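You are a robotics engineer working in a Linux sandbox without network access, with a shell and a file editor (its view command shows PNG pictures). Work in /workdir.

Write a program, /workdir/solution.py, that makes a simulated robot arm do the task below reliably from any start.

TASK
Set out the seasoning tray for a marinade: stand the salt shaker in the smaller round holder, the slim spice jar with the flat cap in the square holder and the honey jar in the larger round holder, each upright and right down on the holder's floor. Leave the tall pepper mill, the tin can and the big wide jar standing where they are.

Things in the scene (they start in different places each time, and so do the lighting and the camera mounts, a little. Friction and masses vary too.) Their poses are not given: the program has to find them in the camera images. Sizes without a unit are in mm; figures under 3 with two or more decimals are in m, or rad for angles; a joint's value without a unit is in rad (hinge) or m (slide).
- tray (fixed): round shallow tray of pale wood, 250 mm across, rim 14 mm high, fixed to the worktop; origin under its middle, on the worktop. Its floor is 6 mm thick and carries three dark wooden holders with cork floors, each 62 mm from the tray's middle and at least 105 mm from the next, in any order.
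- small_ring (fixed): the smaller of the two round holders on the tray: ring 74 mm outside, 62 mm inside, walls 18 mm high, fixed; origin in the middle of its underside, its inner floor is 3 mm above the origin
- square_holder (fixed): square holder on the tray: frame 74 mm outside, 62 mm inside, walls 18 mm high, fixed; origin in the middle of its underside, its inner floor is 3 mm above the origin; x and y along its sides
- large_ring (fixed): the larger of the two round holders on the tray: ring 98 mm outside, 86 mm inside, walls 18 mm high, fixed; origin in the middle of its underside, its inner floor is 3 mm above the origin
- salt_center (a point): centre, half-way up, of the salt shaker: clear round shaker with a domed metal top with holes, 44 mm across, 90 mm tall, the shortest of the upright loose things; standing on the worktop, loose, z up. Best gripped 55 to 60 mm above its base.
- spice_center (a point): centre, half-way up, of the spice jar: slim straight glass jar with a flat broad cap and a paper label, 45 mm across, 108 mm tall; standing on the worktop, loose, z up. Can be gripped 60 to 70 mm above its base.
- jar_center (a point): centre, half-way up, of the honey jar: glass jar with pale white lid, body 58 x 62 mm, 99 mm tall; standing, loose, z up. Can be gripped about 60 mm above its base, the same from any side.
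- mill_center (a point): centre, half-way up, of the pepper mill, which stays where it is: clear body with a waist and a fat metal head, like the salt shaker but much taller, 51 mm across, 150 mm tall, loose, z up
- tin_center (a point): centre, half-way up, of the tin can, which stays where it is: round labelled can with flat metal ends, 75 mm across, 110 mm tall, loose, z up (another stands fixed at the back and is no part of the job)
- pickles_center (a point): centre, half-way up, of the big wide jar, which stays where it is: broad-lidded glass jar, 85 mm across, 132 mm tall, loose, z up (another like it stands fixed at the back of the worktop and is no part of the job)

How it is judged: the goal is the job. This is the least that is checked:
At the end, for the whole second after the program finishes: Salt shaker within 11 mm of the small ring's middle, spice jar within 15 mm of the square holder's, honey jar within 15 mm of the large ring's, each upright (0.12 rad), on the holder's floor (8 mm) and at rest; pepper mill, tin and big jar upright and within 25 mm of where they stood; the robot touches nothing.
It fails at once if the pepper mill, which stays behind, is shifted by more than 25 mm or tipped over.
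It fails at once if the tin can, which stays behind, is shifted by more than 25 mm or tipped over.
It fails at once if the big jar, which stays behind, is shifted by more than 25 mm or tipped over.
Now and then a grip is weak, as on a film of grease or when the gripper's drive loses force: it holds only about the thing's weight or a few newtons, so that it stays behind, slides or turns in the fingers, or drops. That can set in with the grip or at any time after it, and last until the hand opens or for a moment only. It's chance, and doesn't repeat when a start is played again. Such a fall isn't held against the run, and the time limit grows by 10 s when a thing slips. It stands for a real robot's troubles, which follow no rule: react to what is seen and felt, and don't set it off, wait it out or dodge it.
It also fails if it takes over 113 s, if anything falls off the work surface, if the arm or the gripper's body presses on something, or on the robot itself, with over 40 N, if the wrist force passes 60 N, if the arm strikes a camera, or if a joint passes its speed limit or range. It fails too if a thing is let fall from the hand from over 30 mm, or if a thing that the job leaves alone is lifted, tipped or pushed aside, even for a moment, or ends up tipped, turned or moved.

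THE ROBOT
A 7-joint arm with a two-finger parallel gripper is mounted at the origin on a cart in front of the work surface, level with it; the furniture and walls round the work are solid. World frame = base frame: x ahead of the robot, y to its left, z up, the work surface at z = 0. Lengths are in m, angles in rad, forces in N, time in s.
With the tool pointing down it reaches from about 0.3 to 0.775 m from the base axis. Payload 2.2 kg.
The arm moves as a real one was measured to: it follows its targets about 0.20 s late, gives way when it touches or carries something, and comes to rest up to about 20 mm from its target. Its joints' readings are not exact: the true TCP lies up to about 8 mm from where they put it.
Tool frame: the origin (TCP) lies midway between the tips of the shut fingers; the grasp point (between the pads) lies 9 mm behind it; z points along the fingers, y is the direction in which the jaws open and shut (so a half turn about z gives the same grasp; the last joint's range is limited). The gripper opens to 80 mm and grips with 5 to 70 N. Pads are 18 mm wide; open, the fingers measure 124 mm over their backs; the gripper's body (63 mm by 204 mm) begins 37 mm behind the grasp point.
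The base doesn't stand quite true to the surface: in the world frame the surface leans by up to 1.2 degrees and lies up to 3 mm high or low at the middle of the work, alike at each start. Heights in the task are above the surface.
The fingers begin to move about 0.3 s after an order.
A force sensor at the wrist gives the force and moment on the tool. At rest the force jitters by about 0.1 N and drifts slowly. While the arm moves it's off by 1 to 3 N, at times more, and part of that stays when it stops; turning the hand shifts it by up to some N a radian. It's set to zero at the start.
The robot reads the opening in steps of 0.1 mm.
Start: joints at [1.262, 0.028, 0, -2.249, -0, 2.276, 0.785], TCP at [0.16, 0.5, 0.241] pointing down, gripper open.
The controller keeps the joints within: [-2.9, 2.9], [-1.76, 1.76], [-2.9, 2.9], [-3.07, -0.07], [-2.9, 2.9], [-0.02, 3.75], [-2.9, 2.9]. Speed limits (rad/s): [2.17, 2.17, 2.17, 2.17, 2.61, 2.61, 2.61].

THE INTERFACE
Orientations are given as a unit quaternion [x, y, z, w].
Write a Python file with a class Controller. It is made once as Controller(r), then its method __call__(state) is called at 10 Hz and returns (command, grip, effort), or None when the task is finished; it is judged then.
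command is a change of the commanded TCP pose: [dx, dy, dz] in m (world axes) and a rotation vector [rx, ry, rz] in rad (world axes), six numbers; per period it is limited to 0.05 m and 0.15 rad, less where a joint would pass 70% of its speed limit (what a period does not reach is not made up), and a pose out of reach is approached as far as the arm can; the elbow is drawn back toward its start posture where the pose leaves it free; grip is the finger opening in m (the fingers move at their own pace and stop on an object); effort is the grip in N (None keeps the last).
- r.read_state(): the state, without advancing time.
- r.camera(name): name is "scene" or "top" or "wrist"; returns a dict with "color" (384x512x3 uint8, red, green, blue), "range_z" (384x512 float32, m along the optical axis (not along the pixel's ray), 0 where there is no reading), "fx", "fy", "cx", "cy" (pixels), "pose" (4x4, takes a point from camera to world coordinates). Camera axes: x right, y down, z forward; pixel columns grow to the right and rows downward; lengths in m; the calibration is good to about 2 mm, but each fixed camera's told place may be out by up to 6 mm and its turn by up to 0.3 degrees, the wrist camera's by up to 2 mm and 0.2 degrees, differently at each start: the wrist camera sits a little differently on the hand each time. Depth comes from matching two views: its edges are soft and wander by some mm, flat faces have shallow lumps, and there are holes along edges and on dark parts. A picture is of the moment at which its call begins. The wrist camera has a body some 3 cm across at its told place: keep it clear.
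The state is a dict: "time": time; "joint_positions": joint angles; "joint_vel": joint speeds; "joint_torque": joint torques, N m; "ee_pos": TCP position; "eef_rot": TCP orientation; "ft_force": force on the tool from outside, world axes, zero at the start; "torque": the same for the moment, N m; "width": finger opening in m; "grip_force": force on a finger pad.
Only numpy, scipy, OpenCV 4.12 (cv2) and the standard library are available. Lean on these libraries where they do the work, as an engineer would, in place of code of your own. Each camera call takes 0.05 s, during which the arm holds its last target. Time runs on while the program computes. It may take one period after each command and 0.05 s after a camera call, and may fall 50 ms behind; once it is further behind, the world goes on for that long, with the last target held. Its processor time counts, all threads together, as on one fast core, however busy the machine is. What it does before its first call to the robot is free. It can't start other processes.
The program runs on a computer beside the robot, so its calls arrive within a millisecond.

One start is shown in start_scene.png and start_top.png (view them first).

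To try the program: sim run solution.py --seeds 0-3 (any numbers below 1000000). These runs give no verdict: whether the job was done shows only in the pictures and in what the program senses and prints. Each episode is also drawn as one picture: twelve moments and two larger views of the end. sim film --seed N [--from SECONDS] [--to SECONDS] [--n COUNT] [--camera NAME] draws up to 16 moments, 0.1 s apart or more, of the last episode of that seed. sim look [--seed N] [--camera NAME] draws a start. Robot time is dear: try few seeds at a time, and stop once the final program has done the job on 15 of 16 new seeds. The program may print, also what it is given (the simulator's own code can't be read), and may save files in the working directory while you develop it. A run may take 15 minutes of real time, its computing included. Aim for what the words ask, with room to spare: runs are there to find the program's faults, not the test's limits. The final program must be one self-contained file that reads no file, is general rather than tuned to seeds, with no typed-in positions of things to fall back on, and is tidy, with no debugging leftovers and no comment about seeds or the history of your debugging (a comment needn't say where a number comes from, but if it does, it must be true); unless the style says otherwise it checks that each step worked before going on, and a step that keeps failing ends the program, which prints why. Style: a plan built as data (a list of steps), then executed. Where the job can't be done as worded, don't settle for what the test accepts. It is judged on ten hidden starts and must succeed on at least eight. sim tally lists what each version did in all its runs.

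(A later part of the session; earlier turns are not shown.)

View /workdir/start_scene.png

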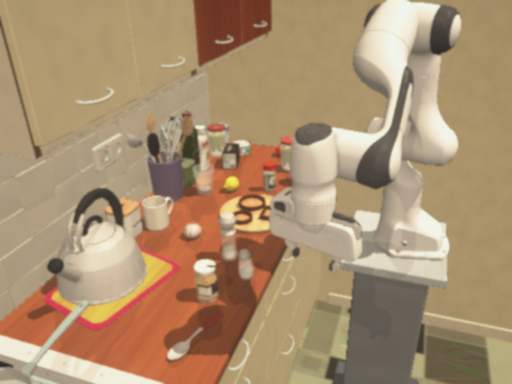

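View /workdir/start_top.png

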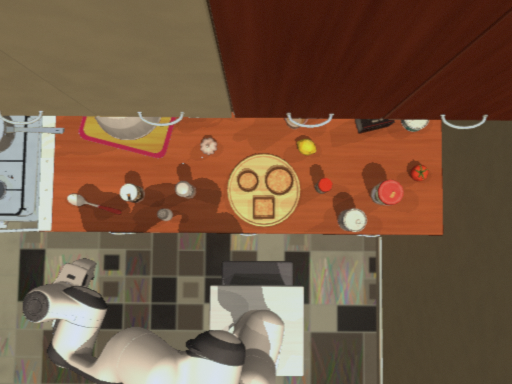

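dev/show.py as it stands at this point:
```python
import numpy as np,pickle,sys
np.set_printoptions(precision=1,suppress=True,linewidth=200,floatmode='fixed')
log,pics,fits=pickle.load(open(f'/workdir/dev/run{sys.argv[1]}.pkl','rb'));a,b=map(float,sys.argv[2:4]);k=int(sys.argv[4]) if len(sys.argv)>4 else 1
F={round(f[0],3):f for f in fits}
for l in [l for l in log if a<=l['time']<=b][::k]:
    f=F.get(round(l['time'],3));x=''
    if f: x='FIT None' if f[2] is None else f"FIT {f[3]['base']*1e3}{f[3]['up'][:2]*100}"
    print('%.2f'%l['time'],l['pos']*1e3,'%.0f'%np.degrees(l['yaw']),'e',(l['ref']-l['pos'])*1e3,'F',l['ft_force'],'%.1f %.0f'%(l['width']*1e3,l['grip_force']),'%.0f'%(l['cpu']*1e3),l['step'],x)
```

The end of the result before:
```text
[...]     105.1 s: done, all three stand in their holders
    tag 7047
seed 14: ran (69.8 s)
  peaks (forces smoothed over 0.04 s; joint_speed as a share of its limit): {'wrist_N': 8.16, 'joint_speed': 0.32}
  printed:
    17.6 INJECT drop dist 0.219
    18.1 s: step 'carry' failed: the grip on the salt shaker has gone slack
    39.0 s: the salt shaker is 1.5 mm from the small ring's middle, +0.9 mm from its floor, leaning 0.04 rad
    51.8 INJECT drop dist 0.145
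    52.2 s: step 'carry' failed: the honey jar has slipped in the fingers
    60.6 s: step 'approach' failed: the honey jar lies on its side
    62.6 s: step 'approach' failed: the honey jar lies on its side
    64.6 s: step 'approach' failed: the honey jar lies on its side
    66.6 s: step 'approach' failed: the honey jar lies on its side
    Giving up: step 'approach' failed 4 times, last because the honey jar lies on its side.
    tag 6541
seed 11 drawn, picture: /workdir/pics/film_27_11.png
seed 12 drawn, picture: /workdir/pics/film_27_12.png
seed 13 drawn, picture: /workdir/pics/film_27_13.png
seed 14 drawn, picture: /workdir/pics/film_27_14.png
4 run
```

```bash
cd /workdir; python3 dev/show.py 8259 12.8 21 | cut -c1-170; python3 dev/show.py 6541 51.7 59 | cut -c1-170; python3 dev/show.py 6364 9.5 12 | cut -c1-170;python3 dev/show.py 6364 66.5 68.5 | cut -c1-170; sim film --seed 11 --from 13 --to 20.5 --n 16 --camera wrist;  sim film --seed 14 --from 51.8 --to 59.3 --n 16 --camera wrist
```

```text
12.80 [ 488.9 -176.2  105.5] -0 e [ 1.1 36.3  4.5] F [-0.4  0.6 -3.4] 53.2 50 16 carry/travel/follow FIT [-2.5  0.6 63.6][ 0.2 -1.0]
12.95 [ 490.3 -161.9  113.4] -0 e [-0.3 39.3 -3.5] F [-0.8 -0.1 -2.7] 53.2 50 16 carry/travel/follow FIT [-2.3  0.9 63.6][-0.1 -1.4]
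13.10 [ 488.7 -145.4  113.8] -0 e [ 1.3 40.0 -4.0] F [-1.7 -0.9 -2.1] 53.2 50 14 carry/travel/follow FIT [-2.2  0.6 63.6][-0.4 -1.2]
13.25 [ 488.0 -127.9  112.1] -0 e [ 2.0 39.5 -2.4] F [-2.6  1.2 -1.9] 53.2 50 15 carry/travel/follow FIT [-2.5  0.6 63.5][ 0.2 -1.2]
13.40 [ 488.3 -110.5  111.3] -0 e [0.0 0.0 0.0] F [-1.0  1.8 -2.9] 54.5 1 1 recover/wait 
13.50 [488.2 -99.1 110.7] -0 e [  0.1 -11.4   0.5] F [-1.0  1.3 -2.0] 52.6 22 1 recover/wait 
13.60 [488.4 -94.9 110.8] 0 e [ -0.2 -15.5   0.5] F [-1.6  2.0 -3.5] 52.2 50 1 recover/wait 
13.70 [ 487.4 -100.1  110.7] -0 e [  0.8 -10.3   0.6] F [-1.2  0.6 -3.0] 52.2 50 1 recover/wait 
13.80 [ 486.2 -105.7  110.6] -1 e [ 2.1 -4.2  0.7] F [-1.6  0.9 -2.9] 52.2 50 56 recover/stand_down/move/follow FIT [-4.5 -0.2 71.3][1.3 0.0]
13.95 [ 485.5 -109.1  110.5] -1 e [3.2 2.4 0.8] F [-0.5  0.6 -3.7] 52.2 50 1 recover/stand_down/move/follow 
14.05 [ 485.5 -109.3  110.5] -1 e [3.6 6.1 0.7] F [-1.0  0.8 -3.3] 52.2 50 1 recover/stand_down/move/follow 
14.15 [ 485.5 -109.2  110.5] -1 e [ 4.2 10.8  0.7] F [-0.8  0.5 -3.6] 52.2 50 1 recover/stand_down/move/follow 
14.25 [ 486.0 -108.0  110.6] -1 e [ 4.4 15.4  0.6] F [-0.7  0.7 -3.3] 52.2 50 1 recover/stand_down/move/follow 
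14.35 [ 486.9 -105.0  110.8] -0 e [ 4.1 18.4  0.5] F [-1.4  1.0 -4.2] 52.2 50 1 recover/stand_down/move/follow 
14.45 [ 488.3 -100.3  111.1] -0 e [ 3.5 19.6  0.2] F [-1.0  0.8 -3.2] 52.2 50 1 recover/stand_down/move/follow 
14.55 [489.8 -94.2 111.5] 0 e [ 2.6 19.1 -0.3] F [-0.9 -1.0 -3.3] 52.2 50 1 recover/stand_down/move/follow 
14.65 [491.3 -87.5 111.9] 0 e [ 1.6 16.7 -0.6] F [-0.7  1.2 -2.9] 52.2 50 1 recover/stand_down/move/follow 
14.75 [492.6 -80.9 112.1] 0 e [ 0.7 13.3 -0.9] F [-0.9  1.9 -3.8] 52.2 50 1 recover/stand_down/move/follow 
14.85 [493.5 -75.1 112.2] 0 e [-0.0  9.5 -1.0] F [-1.1  2.4 -3.1] 52.2 50 2 recover/stand_down/move/follow 
14.95 [494.1 -70.7 112.3] 0 e [-0.5  5.9 -1.0] F [-0.0  0.9 -2.7] 52.2 50 1 recover/stand_down/move/follow 
15.05 [494.4 -67.7 112.2] 0 e [-0.8  2.9 -0.9] F [-0.8  0.6 -3.3] 52.2 50 1 recover/stand_down/move/follow 
15.15 [494.5 -66.0 112.0] 0 e [-0.9  1.2 -0.8] F [-0.9  0.8 -2.9] 52.2 50 1 recover/stand_down/settle 
15.25 [494.4 -65.3 111.9] 0 e [-0.8  0.5 -1.0] F [-0.7  0.9 -3.4] 52.2 50 23 recover/stand_down/lower_onto/move/follow FIT [-4.2 -0.3 71.4][ 0.7 -0.1]
15.40 [494.2 -65.2 111.7] 0 e [-0.6  0.4 -2.7] F [-0.7  0.5 -3.2] 52.2 50 2 recover/stand_down/lower_onto/move/follow 
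15.50 [493.9 -65.2 111.3] 0 e [-0.3  0.3 -4.5] F [-0.9  0.6 -3.1] 52.2 50 2 recover/stand_down/lower_onto/move/follow 
15.60 [492.9 -65.0 110.3] 0 e [ 0.7  0.1 -6.5] F [-0.4  1.2 -2.9] 52.2 50 2 recover/stand_down/lower_onto/move/follow 
15.70 [491.5 -64.6 108.9] 0 e [ 2.1 -0.3 -8.5] F [-0.6  0.6 -2.9] 52.2 50 1 recover/stand_down/lower_onto/move/follow 
15.80 [490.6 -64.3 107.2] 0 e [ 3.1 -0.7 -9.8] F [-0.6  0.3 -2.6] 52.2 50 1 recover/stand_down/lower_onto/move/follow 
15.90 [490.4 -64.0 104.9] 0 e [ 3.2 -1.0 -9.7] F [-1.2  0.1 -3.2] 52.2 50 1 recover/stand_down/lower_onto/move/follow 
16.00 [490.5 -63.7 102.0] 0 e [ 3.1 -1.3 -8.2] F [ 0.2  0.8 -3.8] 52.2 50 2 recover/stand_down/lower_onto/move/follow 
16.10 [490.3 -63.5  99.1] 0 e [ 3.3 -1.5 -6.0] F [-0.4  1.6 -4.0] 52.2 50 1 recover/stand_down/lower_onto/move/follow 
16.20 [489.9 -63.5  96.8] 0 e [ 3.7 -1.5 -3.9] F [-0.6  0.6 -3.2] 52.2 50 1 recover/stand_down/lower_onto/move/follow 
16.30 [489.6 -63.6  95.6] 0 e [ 4.0 -1.4 -2.6] F [-0.6  0.2 -3.3] 52.2 50 1 recover/stand_down/lower_onto/settle 
16.40 [489.4 -63.8  95.2] 0 e [ 4.2 -1.2 -2.2] F [-0.5  0.6 -3.6] 52.2 50 1 recover/stand_down/lower_onto/settle 
16.50 [489.4 -63.9  95.2] 0 e [ 4.2 -1.1 -2.2] F [-0.5  0.4 -3.2] 52.2 50 1 recover/stand_down/lower_onto/settle 
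16.60 [489.4 -64.0  95.2] 0 e [ 4.2 -0.9 -2.2] F [-0.6  0.6 -3.3] 52.2 50 1 recover/stand_down/lower_onto/settle 
16.70 [489.4 -64.1  95.1] 0 e [ 4.2 -0.8 -2.2] F [-0.7  0.7 -3.3] 52.2 50 1 recover/stand_down/lower_onto/settle 
16.80 [489.6 -64.2  95.0] 0 e [ 4.0 -0.7 -2.0] F [-0.7  0.4 -3.7] 52.2 50 1 recover/stand_down/lower_onto/settle 
16.90 [490.1 -64.4  94.8] 0 e [ 3.5 -0.6 -1.8] F [-0.6  1.1 -3.2] 52.2 50 2 recover/stand_down/lower_onto/settle 
17.00 [490.7 -64.5  94.4] 0 e [ 2.9 -0.5 -1.5] F [-0.6  0.9 -3.6] 52.2 50 1 recover/stand_down/lower_onto/settle 
17.10 [491.4 -64.6  94.1] 0 e [ 2.2 -0.4 -1.1] F [-1.0  0.4 -3.5] 52.2 50 1 recover/stand_down/lower_onto/settle 
17.20 [492.0 -64.7  93.7] 0 e [ 1.6 -0.2 -0.8] F [-1.0 -0.0 -3.6] 52.2 50 1 recover/stand_down/lower_onto/touch_down 
17.30 [492.5 -64.8  93.4] 0 e [ 1.1 -0.1 -1.6] F [-1.1  0.3 -3.4] 52.2 50 0 recover/stand_down/lower_onto/touch_down 
17.40 [492.9 -64.9  93.1] 0 e [ 0.7 -0.1 -2.6] F [-1.1  0.3 -3.4] 52.2 50 1 recover/stand_down/lower_onto/touch_down 
17.50 [493.1 -65.0  92.7] 0 e [ 0.5 -0.0 -3.4] F [-0.8  0.3 -3.6] 52.2 50 1 recover/stand_down/lower_onto/touch_down 
17.60 [493.1 -65.0  91.9] 0 e [ 0.5 -0.0 -3.8] F [-0.0  0.7 -3.6] 52.2 50 1 recover/stand_down/lower_onto/touch_down 
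17.70 [493.0 -65.0  90.9] 0 e [ 0.6  0.0 -3.9] F [-0.2 -0.0 -3.4] 52.2 50 1 recover/stand_down/lower_onto/touch_down 
17.80 [492.9 -65.0  89.6] 0 e [ 0.7  0.0 -3.9] F [-0.3  0.7 -2.6] 52.2 50 0 recover/stand_down/lower_onto/touch_down 
17.90 [492.9 -65.0  88.3] 0 e [ 0.7  0.0 -3.8] F [-0.8  0.4 -2.4] 52.2 50 1 recover/stand_down/lower_onto/touch_down 
18.00 [493.3 -65.1  87.8] 0 e [ 0.4  0.1 -4.5] F [-0.4  0.2 -3.1] 52.2 50 1 recover/stand_down/lower_onto/touch_down 
18.10 [493.6 -65.1  87.7] 0 e [ 0.0  0.1 -5.6] F [-1.2  0.4 -1.4] 52.2 50 1 recover/stand_down/lower_onto/touch_down 
18.20 [493.9 -65.1  87.7] 0 e [-0.3  0.2 -2.0] F [-1.0  0.5 -1.0] 52.2 50 1 recover/let_go/set_fingers/wait 
18.30 [494.2 -65.2  87.6] 0 e [-0.5  0.2 -2.0] F [-1.0  0.6 -0.6] 52.2 50 1 recover/let_go/set_fingers/wait 
18.40 [494.2 -65.2  87.7] 0 e [-0.6  0.2 -2.0] F [-0.6  0.5 -2.3] 52.2 50 1 recover/let_go/set_fingers/wait 
18.50 [494.2 -65.2  87.7] 0 e [-0.6  0.2 -2.0] F [-0.7  0.4 -2.0] 52.2 50 1 recover/let_go/set_fingers/wait 
18.60 [494.2 -65.3  87.6] 0 e [-0.6  0.3 -1.9] F [-0.8  0.3 -2.3] 58.3 1 1 recover/let_go/set_fingers/wait 
18.70 [494.3 -65.7  87.7] 0 e [-0.7  0.7 -2.0] F [-0.4  0.1 -2.2] 67.8 1 0 recover/let_go/set_fingers 
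18.80 [494.4 -65.8  87.8] 0 e [-0.8  0.9 -2.1] F [-0.7  0.6 -2.1] 77.2 1 1 recover/let_go/set_fingers 
18.90 [494.5 -65.7  87.8] 0 e [-0.9  0.7 -2.2] F [-0.8  0.5 -1.7] 79.7 1 0 recover/let_go/set_fingers 
19.00 [494.6 -65.7  87.8] 0 e [-0.9  0.7 -1.0] F [-0.9  0.5 -2.0] 80.0 1 2 recover/let_go/move/follow 
19.10 [494.6 -65.7  87.9] 0 e [-1.0  0.7  2.6] F [-0.7  0.5 -2.1] 80.0 1 1 recover/let_go/move/follow 
19.20 [495.1 -65.8  88.2] 0 e [-1.5  0.8  8.3] F [-1.0  0.7 -1.5] 80.0 1 1 recover/let_go/move/follow 
19.30 [496.3 -66.0  89.0] 0 e [-2.7  1.0 15.9] F [-0.1  1.2 -1.8] 80.0 2 2 recover/let_go/move/follow 
19.40 [496.6 -66.3  90.5] 0 e [-3.0  1.3 25.2] F [-1.4  0.1 -4.3] 80.0 2 2 recover/let_go/move/follow 
19.50 [496.0 -66.5  94.5] -0 e [-2.4  1.5 32.7] F [-1.0  0.1 -4.8] 80.0 2 2 recover/let_go/move/follow 
19.60 [495.9 -67.0 102.9] -0 e [-2.3  2.0 33.8] F [-1.0 -0.1 -3.7] 80.0 2 1 recover/let_go/move/follow 
19.70 [497.3 -67.7 116.2] -0 e [-3.7  2.7 27.4] F [-0.4  0.4 -0.1] 80.0 0 1 recover/let_go/move/follow 
19.80 [499.1 -68.4 131.9] -0 e [-5.5  3.5 16.3] F [ 1.1  0.8 -0.5] 80.0 0 1 recover/let_go/move/follow 
19.90 [499.9 -68.8 144.3] -0 e [-6.2  3.8  6.1] F [-0.7 -0.8  0.3] 80.0 0 2 recover/let_go/move/follow 
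20.00 [500.5 -68.8 151.8] -0 e [-6.9  3.8 -1.3] F [-0.9  1.2  0.2] 80.0 0 2 recover/let_go/move/follow 
20.10 [501.1 -68.6 154.9] -0 e [-7.5  3.6 -4.3] F [-0.7  0.4  0.0] 80.0 0 2 recover/search/move/follow 
20.20 [501.0 -68.4 154.9] -0 e [-7.4  3.4 -4.3] F [-0.2  0.7  0.3] 80.0 0 1 recover/search/move/follow 
20.30 [500.3 -68.1 154.3] -0 e [-6.7  3.1 -3.7] F [-0.9  0.7  0.1] 80.0 0 2 recover/search/move/follow 
20.40 [499.2 -67.8 153.4] -0 e [-5.6  2.8 -2.8] F [-0.6  0.0  0.4] 80.0 0 1 recover/search/move/follow 
20.50 [498.2 -67.4 152.6] -0 e [-4.5  2.4 -2.0] F [-1.1  0.9  0.1] 80.0 0 2 recover/search/move/follow 
20.60 [497.2 -67.0 151.7] -0 e [-3.6  2.0 -1.2] F [-1.0  0.3  0.2] 80.0 0 2 recover/search/move/follow 
20.70 [496.4 -66.6 151.1] -0 e [-2.8  1.7 -0.5] F [-1.0  0.6 -0.0] 80.0 0 1 recover/search/move/follow 
20.80 [495.8 -66.3 150.6] -0 e [-2.2  1.3 -0.1] F [-0.9  0.9  0.4] 80.0 0 1 recover/search/settle 
20.90 [495.4 -66.0 150.3] -0 e [-1.8  1.0  1.8] F [-1.4  0.3  0.2] 80.0 0 30 recover/search/move/follow FIT None
51.75 [ 549.8 -144.8  103.0] 1 e [-33.0  13.5  16.7] F [-0.8  0.5 -6.1] 53.3 50 17 carry/travel/follow FIT [-3.8  0.7 60.9][-0.1 -0.9]
51.90 [ 537.4 -139.5  108.8] 0 e [-35.4  10.4   4.4] F [-0.8  1.1 -5.5] 53.3 50 16 carry/travel/follow FIT [-3.7  0.3 61.0][-0.2 -0.7]
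52.05 [ 523.5 -135.1  119.7] -0 e [-35.6  11.5 -13.9] F [-0.1  0.7 -4.0] 53.3 50 27 carry/travel/follow FIT [-3.8  0.6 61.0][-0.2 -1.1]
52.20 [ 507.7 -130.7  119.3] -0 e [0.0 0.0 0.0] F [-1.0  1.1 -5.5] 55.1 9 22 recover/wait FIT [-2.3 -3.1 71.2][-2.3  2.7]
52.35 [ 490.8 -125.1  108.2] -0 e [16.9 -5.6 11.0] F [-2.2  2.1 -5.4] 55.3 7 1 recover/wait 
52.45 [ 488.6 -124.9  107.9] -0 e [19.1 -5.8 11.4] F [-1.3  1.5 -6.2] 53.9 50 2 recover/wait 
52.55 [ 496.6 -128.0  115.0] -0 e [11.0 -2.7  4.3] F [ 0.2 -0.4 -3.4] 53.7 50 1 recover/wait 
52.65 [ 500.9 -129.6  118.3] -0 e [ 7.2 -1.5  0.9] F [ 0.8  1.1 -4.0] 53.7 50 52 recover/stand_down/move/follow FIT [-3.6 -2.6 71.8][-0.9  2.3]
52.80 [ 501.6 -130.2  118.9] -0 e [ 8.8 -3.0  0.4] F [-0.3  0.3 -5.0] 53.7 50 3 recover/stand_down/move/follow 
52.90 [ 501.8 -130.3  119.0] -0 e [11.2 -5.4  0.2] F [-1.0 -0.0 -5.1] 53.7 50 1 recover/stand_down/move/follow 
53.00 [ 503.2 -131.3  120.0] -0 e [13.3 -7.7 -0.7] F [-0.8  0.8 -4.5] 53.7 50 1 recover/stand_down/move/follow 
53.10 [ 506.0 -133.6  121.2] -0 e [14.7 -9.5 -1.9] F [-0.6  0.4 -4.3] 53.7 50 1 recover/stand_down/move/follow 
53.20 [ 509.6 -136.8  121.9] -0 e [ 15.5 -10.4  -2.7] F [ 0.6  0.7 -4.9] 53.7 50 1 recover/stand_down/move/follow 
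53.30 [ 513.8 -140.7  122.1] 0 e [ 15.6 -10.6  -2.9] F [-1.3  0.3 -5.0] 53.7 50 2 recover/stand_down/move/follow 
53.40 [ 518.5 -145.1  121.9] 0 e [ 15.2 -10.4  -2.6] F [ 0.1 -0.2 -5.4] 53.7 50 1 recover/stand_down/move/follow 
53.50 [ 523.3 -149.4  121.3] 0 e [ 14.8 -10.2  -2.1] F [-0.6  0.2 -4.8] 53.7 50 1 recover/stand_down/move/follow 
53.60 [ 528.0 -153.6  120.7] 0 e [14.0 -9.7 -1.5] F [-0.6 -0.2 -6.3] 53.7 50 2 recover/stand_down/move/follow 
53.70 [ 532.6 -157.6  120.2] 0 e [12.4 -8.6 -1.0] F [-0.3 -0.1 -5.3] 53.7 50 1 recover/stand_down/move/follow 
53.80 [ 537.0 -161.4  119.8] 0 e [10.1 -6.9 -0.5] F [ 0.0  0.9 -4.9] 53.7 50 1 recover/stand_down/move/follow 
53.90 [ 540.9 -164.6  119.4] 0 e [ 7.5 -4.8 -0.2] F [ 0.4  0.3 -4.9] 53.7 50 0 recover/stand_down/move/follow 
54.00 [ 543.8 -167.2  119.1] 0 e [ 5.0 -2.7  0.2] F [ 0.5  0.2 -4.8] 53.7 50 1 recover/stand_down/move/follow 
54.10 [ 545.7 -168.9  118.7] 0 e [ 3.0 -1.0  0.5] F [-0.4  0.2 -5.0] 53.7 50 1 recover/stand_down/settle 
54.20 [ 546.8 -169.8  118.5] -0 e [ 2.0 -0.1  0.8] F [-0.3  0.5 -4.8] 53.7 50 1 recover/stand_down/settle 
54.30 [ 547.2 -170.0  118.4] -0 e [1.6 0.2 0.4] F [-0.1  0.5 -5.1] 53.7 50 26 recover/stand_down/lower_onto/move/follow FIT [-3.3 -3.0 71.4][-1.4  2.9]
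54.45 [ 547.4 -169.8  118.6] -0 e [ 1.4 -0.1 -1.8] F [-0.4  0.1 -4.7] 53.7 50 1 recover/stand_down/lower_onto/move/follow 
54.55 [ 547.7 -169.5  118.7] -0 e [ 1.1 -0.3 -4.3] F [-0.5  0.3 -4.8] 53.7 50 1 recover/stand_down/lower_onto/move/follow 
54.65 [ 548.0 -169.4  118.3] -0 e [ 0.8 -0.5 -7.2] F [-0.2  0.3 -5.2] 53.7 50 1 recover/stand_down/lower_onto/move/follow 
54.75 [ 547.9 -169.2  116.7] -0 e [ 0.9 -0.7 -9.4] F [-0.6  0.4 -5.8] 53.7 50 2 recover/stand_down/lower_onto/move/follow 
54.85 [ 547.2 -169.0  113.9] -0 e [  1.6  -0.9 -10.6] F [-0.5  0.3 -4.9] 53.7 50 2 recover/stand_down/lower_onto/move/follow 
54.95 [ 546.6 -168.7  110.0] -0 e [  2.2  -1.2 -10.8] F [ 0.3  0.5 -5.8] 53.7 50 2 recover/stand_down/lower_onto/move/follow 
55.05 [ 546.4 -168.6  105.5] -0 e [  2.4  -1.4 -10.3] F [ 0.4  0.5 -4.4] 53.7 50 1 recover/stand_down/lower_onto/move/follow 
55.15 [ 546.2 -168.4  100.8] -0 e [ 2.5 -1.6 -9.6] F [-2.1  0.0 -5.2] 53.7 50 1 recover/stand_down/lower_onto/move/follow 
55.25 [ 546.2 -168.4   96.4] -0 e [ 2.5 -1.7 -9.2] F [-0.4  0.2 -5.8] 53.7 50 1 recover/stand_down/lower_onto/move/follow 
55.35 [ 546.4 -168.4   92.4] -0 e [ 2.3 -1.7 -9.2] F [-0.7  0.5 -5.5] 53.7 50 1 recover/stand_down/lower_onto/move/follow 
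55.45 [ 546.8 -168.4   88.8] -0 e [ 2.0 -1.7 -9.4] F [ 0.2  0.6 -5.7] 53.7 50 1 recover/stand_down/lower_onto/move/follow 
55.55 [ 547.3 -168.5   85.3] -0 e [ 1.5 -1.6 -9.2] F [-0.6  0.7 -4.9] 53.7 50 1 recover/stand_down/lower_onto/move/follow 
55.65 [ 547.7 -168.6   82.0] -0 e [ 1.0 -1.5 -8.2] F [ 0.6  0.1 -4.6] 53.7 50 1 recover/stand_down/lower_onto/move/follow 
55.75 [ 548.1 -168.8   78.9] -0 e [ 0.6 -1.4 -6.7] F [-0.1  0.5 -5.0] 53.7 50 1 recover/stand_down/lower_onto/move/follow 
55.85 [ 548.4 -168.9   76.4] -0 e [ 0.3 -1.2 -5.0] F [ 0.2  1.1 -6.2] 53.7 50 1 recover/stand_down/lower_onto/move/follow 
55.95 [ 548.7 -169.1   74.7] -0 e [ 0.1 -1.0 -3.4] F [-0.6  0.2 -5.0] 53.7 50 1 recover/stand_down/lower_onto/move/follow 
56.05 [ 548.9 -169.3   73.9] -0 e [-0.1 -0.8 -2.6] F [ 0.0  0.2 -5.5] 53.7 50 1 recover/stand_down/lower_onto/settle 
56.15 [ 549.0 -169.5   73.8] -0 e [-0.3 -0.7 -2.5] F [-0.2  0.4 -4.9] 53.7 50 1 recover/stand_down/lower_onto/settle 
56.25 [ 549.2 -169.6   73.9] -0 e [-0.5 -0.5 -2.6] F [-0.6  0.2 -4.9] 53.7 50 1 recover/stand_down/lower_onto/settle 
56.35 [ 549.3 -169.8   74.0] -0 e [-0.6 -0.4 -2.7] F [-0.3  0.2 -5.2] 53.7 50 1 recover/stand_down/lower_onto/settle 
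56.45 [ 549.4 -169.9   74.0] -0 e [-0.7 -0.3 -2.7] F [ 0.2  0.0 -5.0] 53.7 50 2 recover/stand_down/lower_onto/settle 
56.55 [ 549.5 -169.9   73.7] -0 e [-0.8 -0.2 -2.4] F [ 0.0  0.2 -4.8] 53.7 50 0 recover/stand_down/lower_onto/settle 
56.65 [ 549.6 -170.0   73.4] -0 e [-0.9 -0.1 -2.1] F [ 0.2  0.2 -5.1] 53.7 50 1 recover/stand_down/lower_onto/settle 
56.75 [ 549.6 -170.1   72.9] -0 e [-0.9 -0.1 -1.6] F [-0.4  0.1 -4.7] 53.7 50 1 recover/stand_down/lower_onto/touch_down 
56.85 [ 549.7 -170.1   72.4] -0 e [-0.9 -0.0 -2.3] F [-0.4  0.3 -4.8] 53.7 50 1 recover/stand_down/lower_onto/touch_down 
56.95 [ 549.7 -170.1   72.0] -0 e [-0.9 -0.0 -3.1] F [-0.3  0.2 -5.1] 53.7 50 1 recover/stand_down/lower_onto/touch_down 
57.05 [ 549.7 -170.1   71.6] -0 e [-1.0 -0.0 -3.9] F [-0.1  0.1 -5.1] 53.7 50 1 recover/stand_down/lower_onto/touch_down 
57.15 [ 549.7 -170.1   70.8] -0 e [-1.0  0.0 -4.3] F [-0.2  0.1 -4.9] 53.7 50 1 recover/stand_down/lower_onto/touch_down 
57.25 [ 549.7 -170.1   69.7] -0 e [-0.9 -0.0 -4.4] F [ 0.2 -0.2 -5.3] 53.7 50 0 recover/stand_down/lower_onto/touch_down 
57.35 [ 549.6 -170.0   68.4] -0 e [-0.8 -0.1 -4.3] F [-0.1  0.0 -5.6] 53.7 50 1 recover/stand_down/lower_onto/touch_down 
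57.45 [ 549.7 -170.0   67.5] -0 e [-1.0 -0.1 -4.6] F [-0.2  0.8 -2.8] 53.7 50 1 recover/stand_down/lower_onto/touch_down 
57.55 [ 549.9 -170.0   67.5] -0 e [-1.1 -0.2 -5.8] F [ 0.0  0.7 -2.9] 53.7 50 1 recover/stand_down/lower_onto/touch_down 
57.65 [ 550.0 -170.0   67.4] -0 e [-1.2 -0.2 -6.9] F [-0.3  0.5 -2.3] 53.7 49 1 recover/stand_down/lower_onto/touch_down 
57.75 [ 550.1 -169.9   67.4] -0 e [-1.4 -0.2 -2.0] F [-1.0  0.6 -1.6] 53.7 49 1 recover/let_go/set_fingers/wait 
57.85 [ 550.2 -170.0   67.4] -0 e [-1.5 -0.2 -2.0] F [-0.9  0.4 -1.5] 53.6 50 1 recover/let_go/set_fingers/wait 
57.95 [ 550.3 -170.0   67.4] -0 e [-1.5 -0.1 -2.0] F [-0.7  0.5 -2.4] 53.6 50 1 recover/let_go/set_fingers/wait 
58.05 [ 550.3 -170.1   67.5] -0 e [-1.6 -0.1 -2.0] F [-0.6  0.6 -2.6] 53.6 50 2 recover/let_go/set_fingers/wait 
58.15 [ 550.2 -170.6   67.5] -0 e [-1.5  0.4 -2.1] F [ 0.2  0.4 -3.8] 59.8 5 1 recover/let_go/set_fingers/wait 
58.25 [ 550.2 -170.9   67.5] -0 e [-1.4  0.8 -2.1] F [ 0.2  0.0 -3.9] 69.4 5 2 recover/let_go/set_fingers 
58.35 [ 550.2 -170.9   67.5] -0 e [-1.4  0.7 -2.1] F [ 0.0  0.9 -3.8] 78.0 5 1 recover/let_go/set_fingers 
58.45 [ 550.2 -170.8   67.4] -0 e [-1.4  0.7 -2.0] F [-0.1  0.1 -4.2] 79.8 5 1 recover/let_go/set_fingers 
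58.55 [ 550.1 -171.0   67.4] -0 e [-1.4  0.8 -0.8] F [-0.0 -0.1 -3.8] 80.0 5 1 recover/let_go/move/follow 
58.65 [ 550.1 -170.9   67.4] -0 e [-1.4  0.8  2.8] F [ 0.1  0.0 -4.1] 80.0 5 1 recover/let_go/move/follow 
58.75 [ 550.3 -171.1   67.6] -0 e [-1.6  1.0  8.6] F [-0.4 -0.3 -4.6] 80.0 5 1 recover/let_go/move/follow 
58.85 [ 550.9 -171.4   68.1] -0 e [-2.2  1.3 16.5] F [-0.2 -0.3 -5.6] 80.0 6 1 recover/let_go/move/follow 
58.95 [ 551.8 -171.7   69.8] -0 e [-3.0  1.6 25.6] F [-0.7 -0.3 -6.6] 80.0 5 1 recover/let_go/move/follow 
9.55 [ 481.3 -239.0   65.5] 0 e [-0.2  0.0 -0.6] F [-0.7  1.0  2.4] 53.5 50 1 pick_up/set_fingers 
9.65 [ 481.4 -239.1   65.5] 0 e [-0.2  0.1 -0.3] F [-0.6  1.4  2.1] 53.3 50 16 pick_up/move/follow FIT [-0.9  0.6 59.5][ 0.9 -1.8]
9.80 [ 481.4 -239.1   65.5] 0 e [-0.2  0.1  1.6] F [-1.2  1.1  2.5] 53.3 50 20 pick_up/move/follow FIT [-0.8  0.4 59.4][ 0.9 -1.5]
9.95 [ 481.4 -239.1   65.5] 0 e [-0.2  0.1  4.9] F [-1.3  1.0  1.9] 53.3 50 17 pick_up/move/follow FIT [-0.9  0.1 59.4][ 0.9 -1.3]
10.10 [ 481.5 -239.1   65.5] 0 e [-0.3  0.1  9.3] F [-1.0  1.1  0.7] 53.3 50 17 pick_up/move/follow FIT [-1.0 -0.3 59.5][ 1.0 -0.7]
10.25 [ 481.5 -239.1   65.6] 0 e [-0.4  0.1 12.4] F [-0.0  0.7 -1.4] 53.3 50 16 pick_up/move/follow FIT [-0.7  0.5 59.6][ 0.6 -1.4]
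10.40 [ 481.6 -239.2   65.7] 0 e [-0.4  0.2 13.9] F [ 0.0  0.4 -3.1] 53.3 50 17 pick_up/move/follow FIT [-0.7 -1.2 59.7][0.6 0.5]
10.55 [ 481.8 -239.3   66.4] 0 e [-0.7  0.3 13.5] F [ 0.1  0.5 -4.2] 53.3 50 17 pick_up/move/follow FIT [-0.2 -0.4 60.1][ 0.0 -0.2]
10.70 [ 482.2 -239.2   67.3] -0 e [-1.0  0.2 12.5] F [-0.2  0.8 -4.4] 53.2 50 15 pick_up/settle FIT [ 0.4 -1.6 60.6][-1.0  1.2]
10.85 [ 482.6 -239.1   68.9] -0 e [-1.5  0.1 10.9] F [-0.1  0.2 -4.8] 53.2 50 19 pick_up/settle FIT [ 2.0 -1.1 61.7][-3.4  0.5]
11.00 [ 482.9 -239.1   71.1] -0 e [-1.8  0.1  8.8] F [ 0.3  0.5 -4.5] 53.1 50 17 pick_up/settle FIT [ 4.5 -1.1 63.0][-6.8  0.7]
11.15 [ 483.1 -239.3   73.7] -0 e [0.0 0.0 0.0] F [-0.3  0.6 -5.7] 52.9 50 19 recover/wait FIT [ 7.0 -1.0 64.2][-10.3   0.4]
11.30 [ 483.2 -239.6   76.2] -0 e [-0.2  0.3 -2.4] F [-0.7  1.0 -4.9] 52.9 50 1 recover/wait 
11.40 [ 483.2 -239.7   76.1] -0 e [-0.1  0.3 -2.4] F [-0.7  1.1 -4.9] 52.9 50 1 recover/wait 
11.50 [ 483.1 -239.6   76.0] -0 e [-0.1  0.3 -2.3] F [-0.2  0.4 -4.4] 52.9 50 1 recover/wait 
11.60 [ 483.1 -239.6   76.0] -0 e [-0.1  0.3 -2.2] F [-0.3  0.6 -4.1] 52.9 50 74 recover/stand_down/lower_onto/touch_down FIT [11.2 -1.5 81.2][-13.2   1.0]
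11.75 [ 483.1 -239.5   75.9] -0 e [-0.1  0.2 -4.0] F [-0.4  0.8 -4.4] 52.9 50 1 recover/stand_down/lower_onto/touch_down 
11.85 [ 483.2 -239.5   75.9] -0 e [-0.1  0.1 -5.2] F [-0.2  0.8 -4.6] 52.9 50 1 recover/stand_down/lower_onto/touch_down 
11.95 [ 483.2 -239.3   75.9] -0 e [-0.2 -0.0 -6.4] F [-0.3  0.9 -4.7] 52.9 50 1 recover/stand_down/lower_onto/touch_down 
66.55 [ 451.5 -173.0   57.9] 30 e [-1.0  0.1 -0.6] F [-0.3  0.4  0.1] 80.0 0 1 pick_up/set_fingers/wait 
66.65 [ 451.4 -173.0   57.8] 30 e [-0.9  0.1 -0.5] F [-0.5  0.8 -0.1] 80.0 0 1 pick_up/set_fingers/wait 
66.75 [ 451.4 -173.0   57.7] 30 e [-0.9  0.1 -0.4] F [-0.4  0.8  0.3] 80.0 0 1 pick_up/set_fingers/wait 
66.85 [ 451.4 -173.0   57.7] 30 e [-0.9  0.1 -0.4] F [-0.3  0.8 -0.1] 73.9 0 1 pick_up/set_fingers/wait 
66.95 [ 451.4 -173.0   57.7] 30 e [-0.9  0.1 -0.4] F [-0.6  0.7  0.1] 64.3 0 1 pick_up/set_fingers 
67.05 [ 451.4 -173.0   57.7] 30 e [-0.9  0.1 -0.4] F [-0.4  0.6  0.1] 54.4 0 1 pick_up/set_fingers 
67.15 [ 451.4 -173.0   57.7] 30 e [-0.8  0.1 -0.4] F [-0.4  0.5  0.0] 44.4 0 0 pick_up/set_fingers 
67.25 [ 451.4 -172.9   57.7] 30 e [-0.9  0.1 -0.4] F [-0.4  1.0  0.4] 34.5 18 1 pick_up/set_fingers 
67.35 [ 451.4 -172.9   57.7] 30 e [-0.9  0.0 -0.4] F [-0.4  0.8  0.3] 33.6 49 1 pick_up/set_fingers 
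67.45 [ 451.5 -172.9   57.9] 30 e [-1.0  0.0 -0.2] F [-1.2  0.8  6.3] 33.6 28 16 pick_up/move/follow FIT [-1.6 -1.6 51.7][2.4 1.9]
67.60 [ 452.0 -173.0   58.2] 30 e [0.0 0.0 0.0] F [-0.1  0.7  1.3] 34.6 4 1 recover/wait 
67.70 [ 452.0 -173.0   58.2] 30 e [-0.0  0.0 -0.0] F [-0.3  1.0  1.3] 34.6 4 1 recover/wait 
67.80 [ 452.0 -172.9   58.2] 30 e [-0.0 -0.0  0.0] F [-0.2  0.8  1.0] 34.6 4 1 recover/wait 
67.90 [ 452.0 -172.9   58.2] 30 e [-0.0 -0.0  0.0] F [-0.3  0.9  0.9] 34.6 4 1 recover/wait 
68.00 [ 452.0 -172.9   58.2] 30 e [-0.0 -0.0 -0.0] F [-0.4  0.8  1.1] 34.6 4 74 recover/stand_down/lower_onto/touch_down FIT [-0.3 -2.0 56.4][0.4 2.6]
68.15 [ 452.0 -172.9   58.2] 30 e [-0.0 -0.0 -1.8] F [-0.2  0.7  1.1] 34.6 4 1 recover/stand_down/lower_onto/touch_down 
68.25 [ 452.0 -172.9   58.2] 30 e [-0.0 -0.0 -3.0] F [-0.5  0.6  1.2] 34.6 4 0 recover/stand_down/lower_onto/touch_down 
68.35 [ 452.0 -172.9   58.2] 30 e [-0.0 -0.0 -4.2] F [-0.2  0.5  1.2] 34.6 4 1 recover/stand_down/lower_onto/touch_down 
68.45 [ 452.0 -172.9   58.2] 30 e [ 0.0 -0.0 -5.3] F [-0.3  0.6  1.5] 34.6 4 0 recover/stand_down/lower_onto/touch_down 
picture: /workdir/pics/part_2_11.png
picture: /workdir/pics/part_3_14.png
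```

View /workdir/pics/part_2_11.png

View /workdir/pics/part_3_14.png

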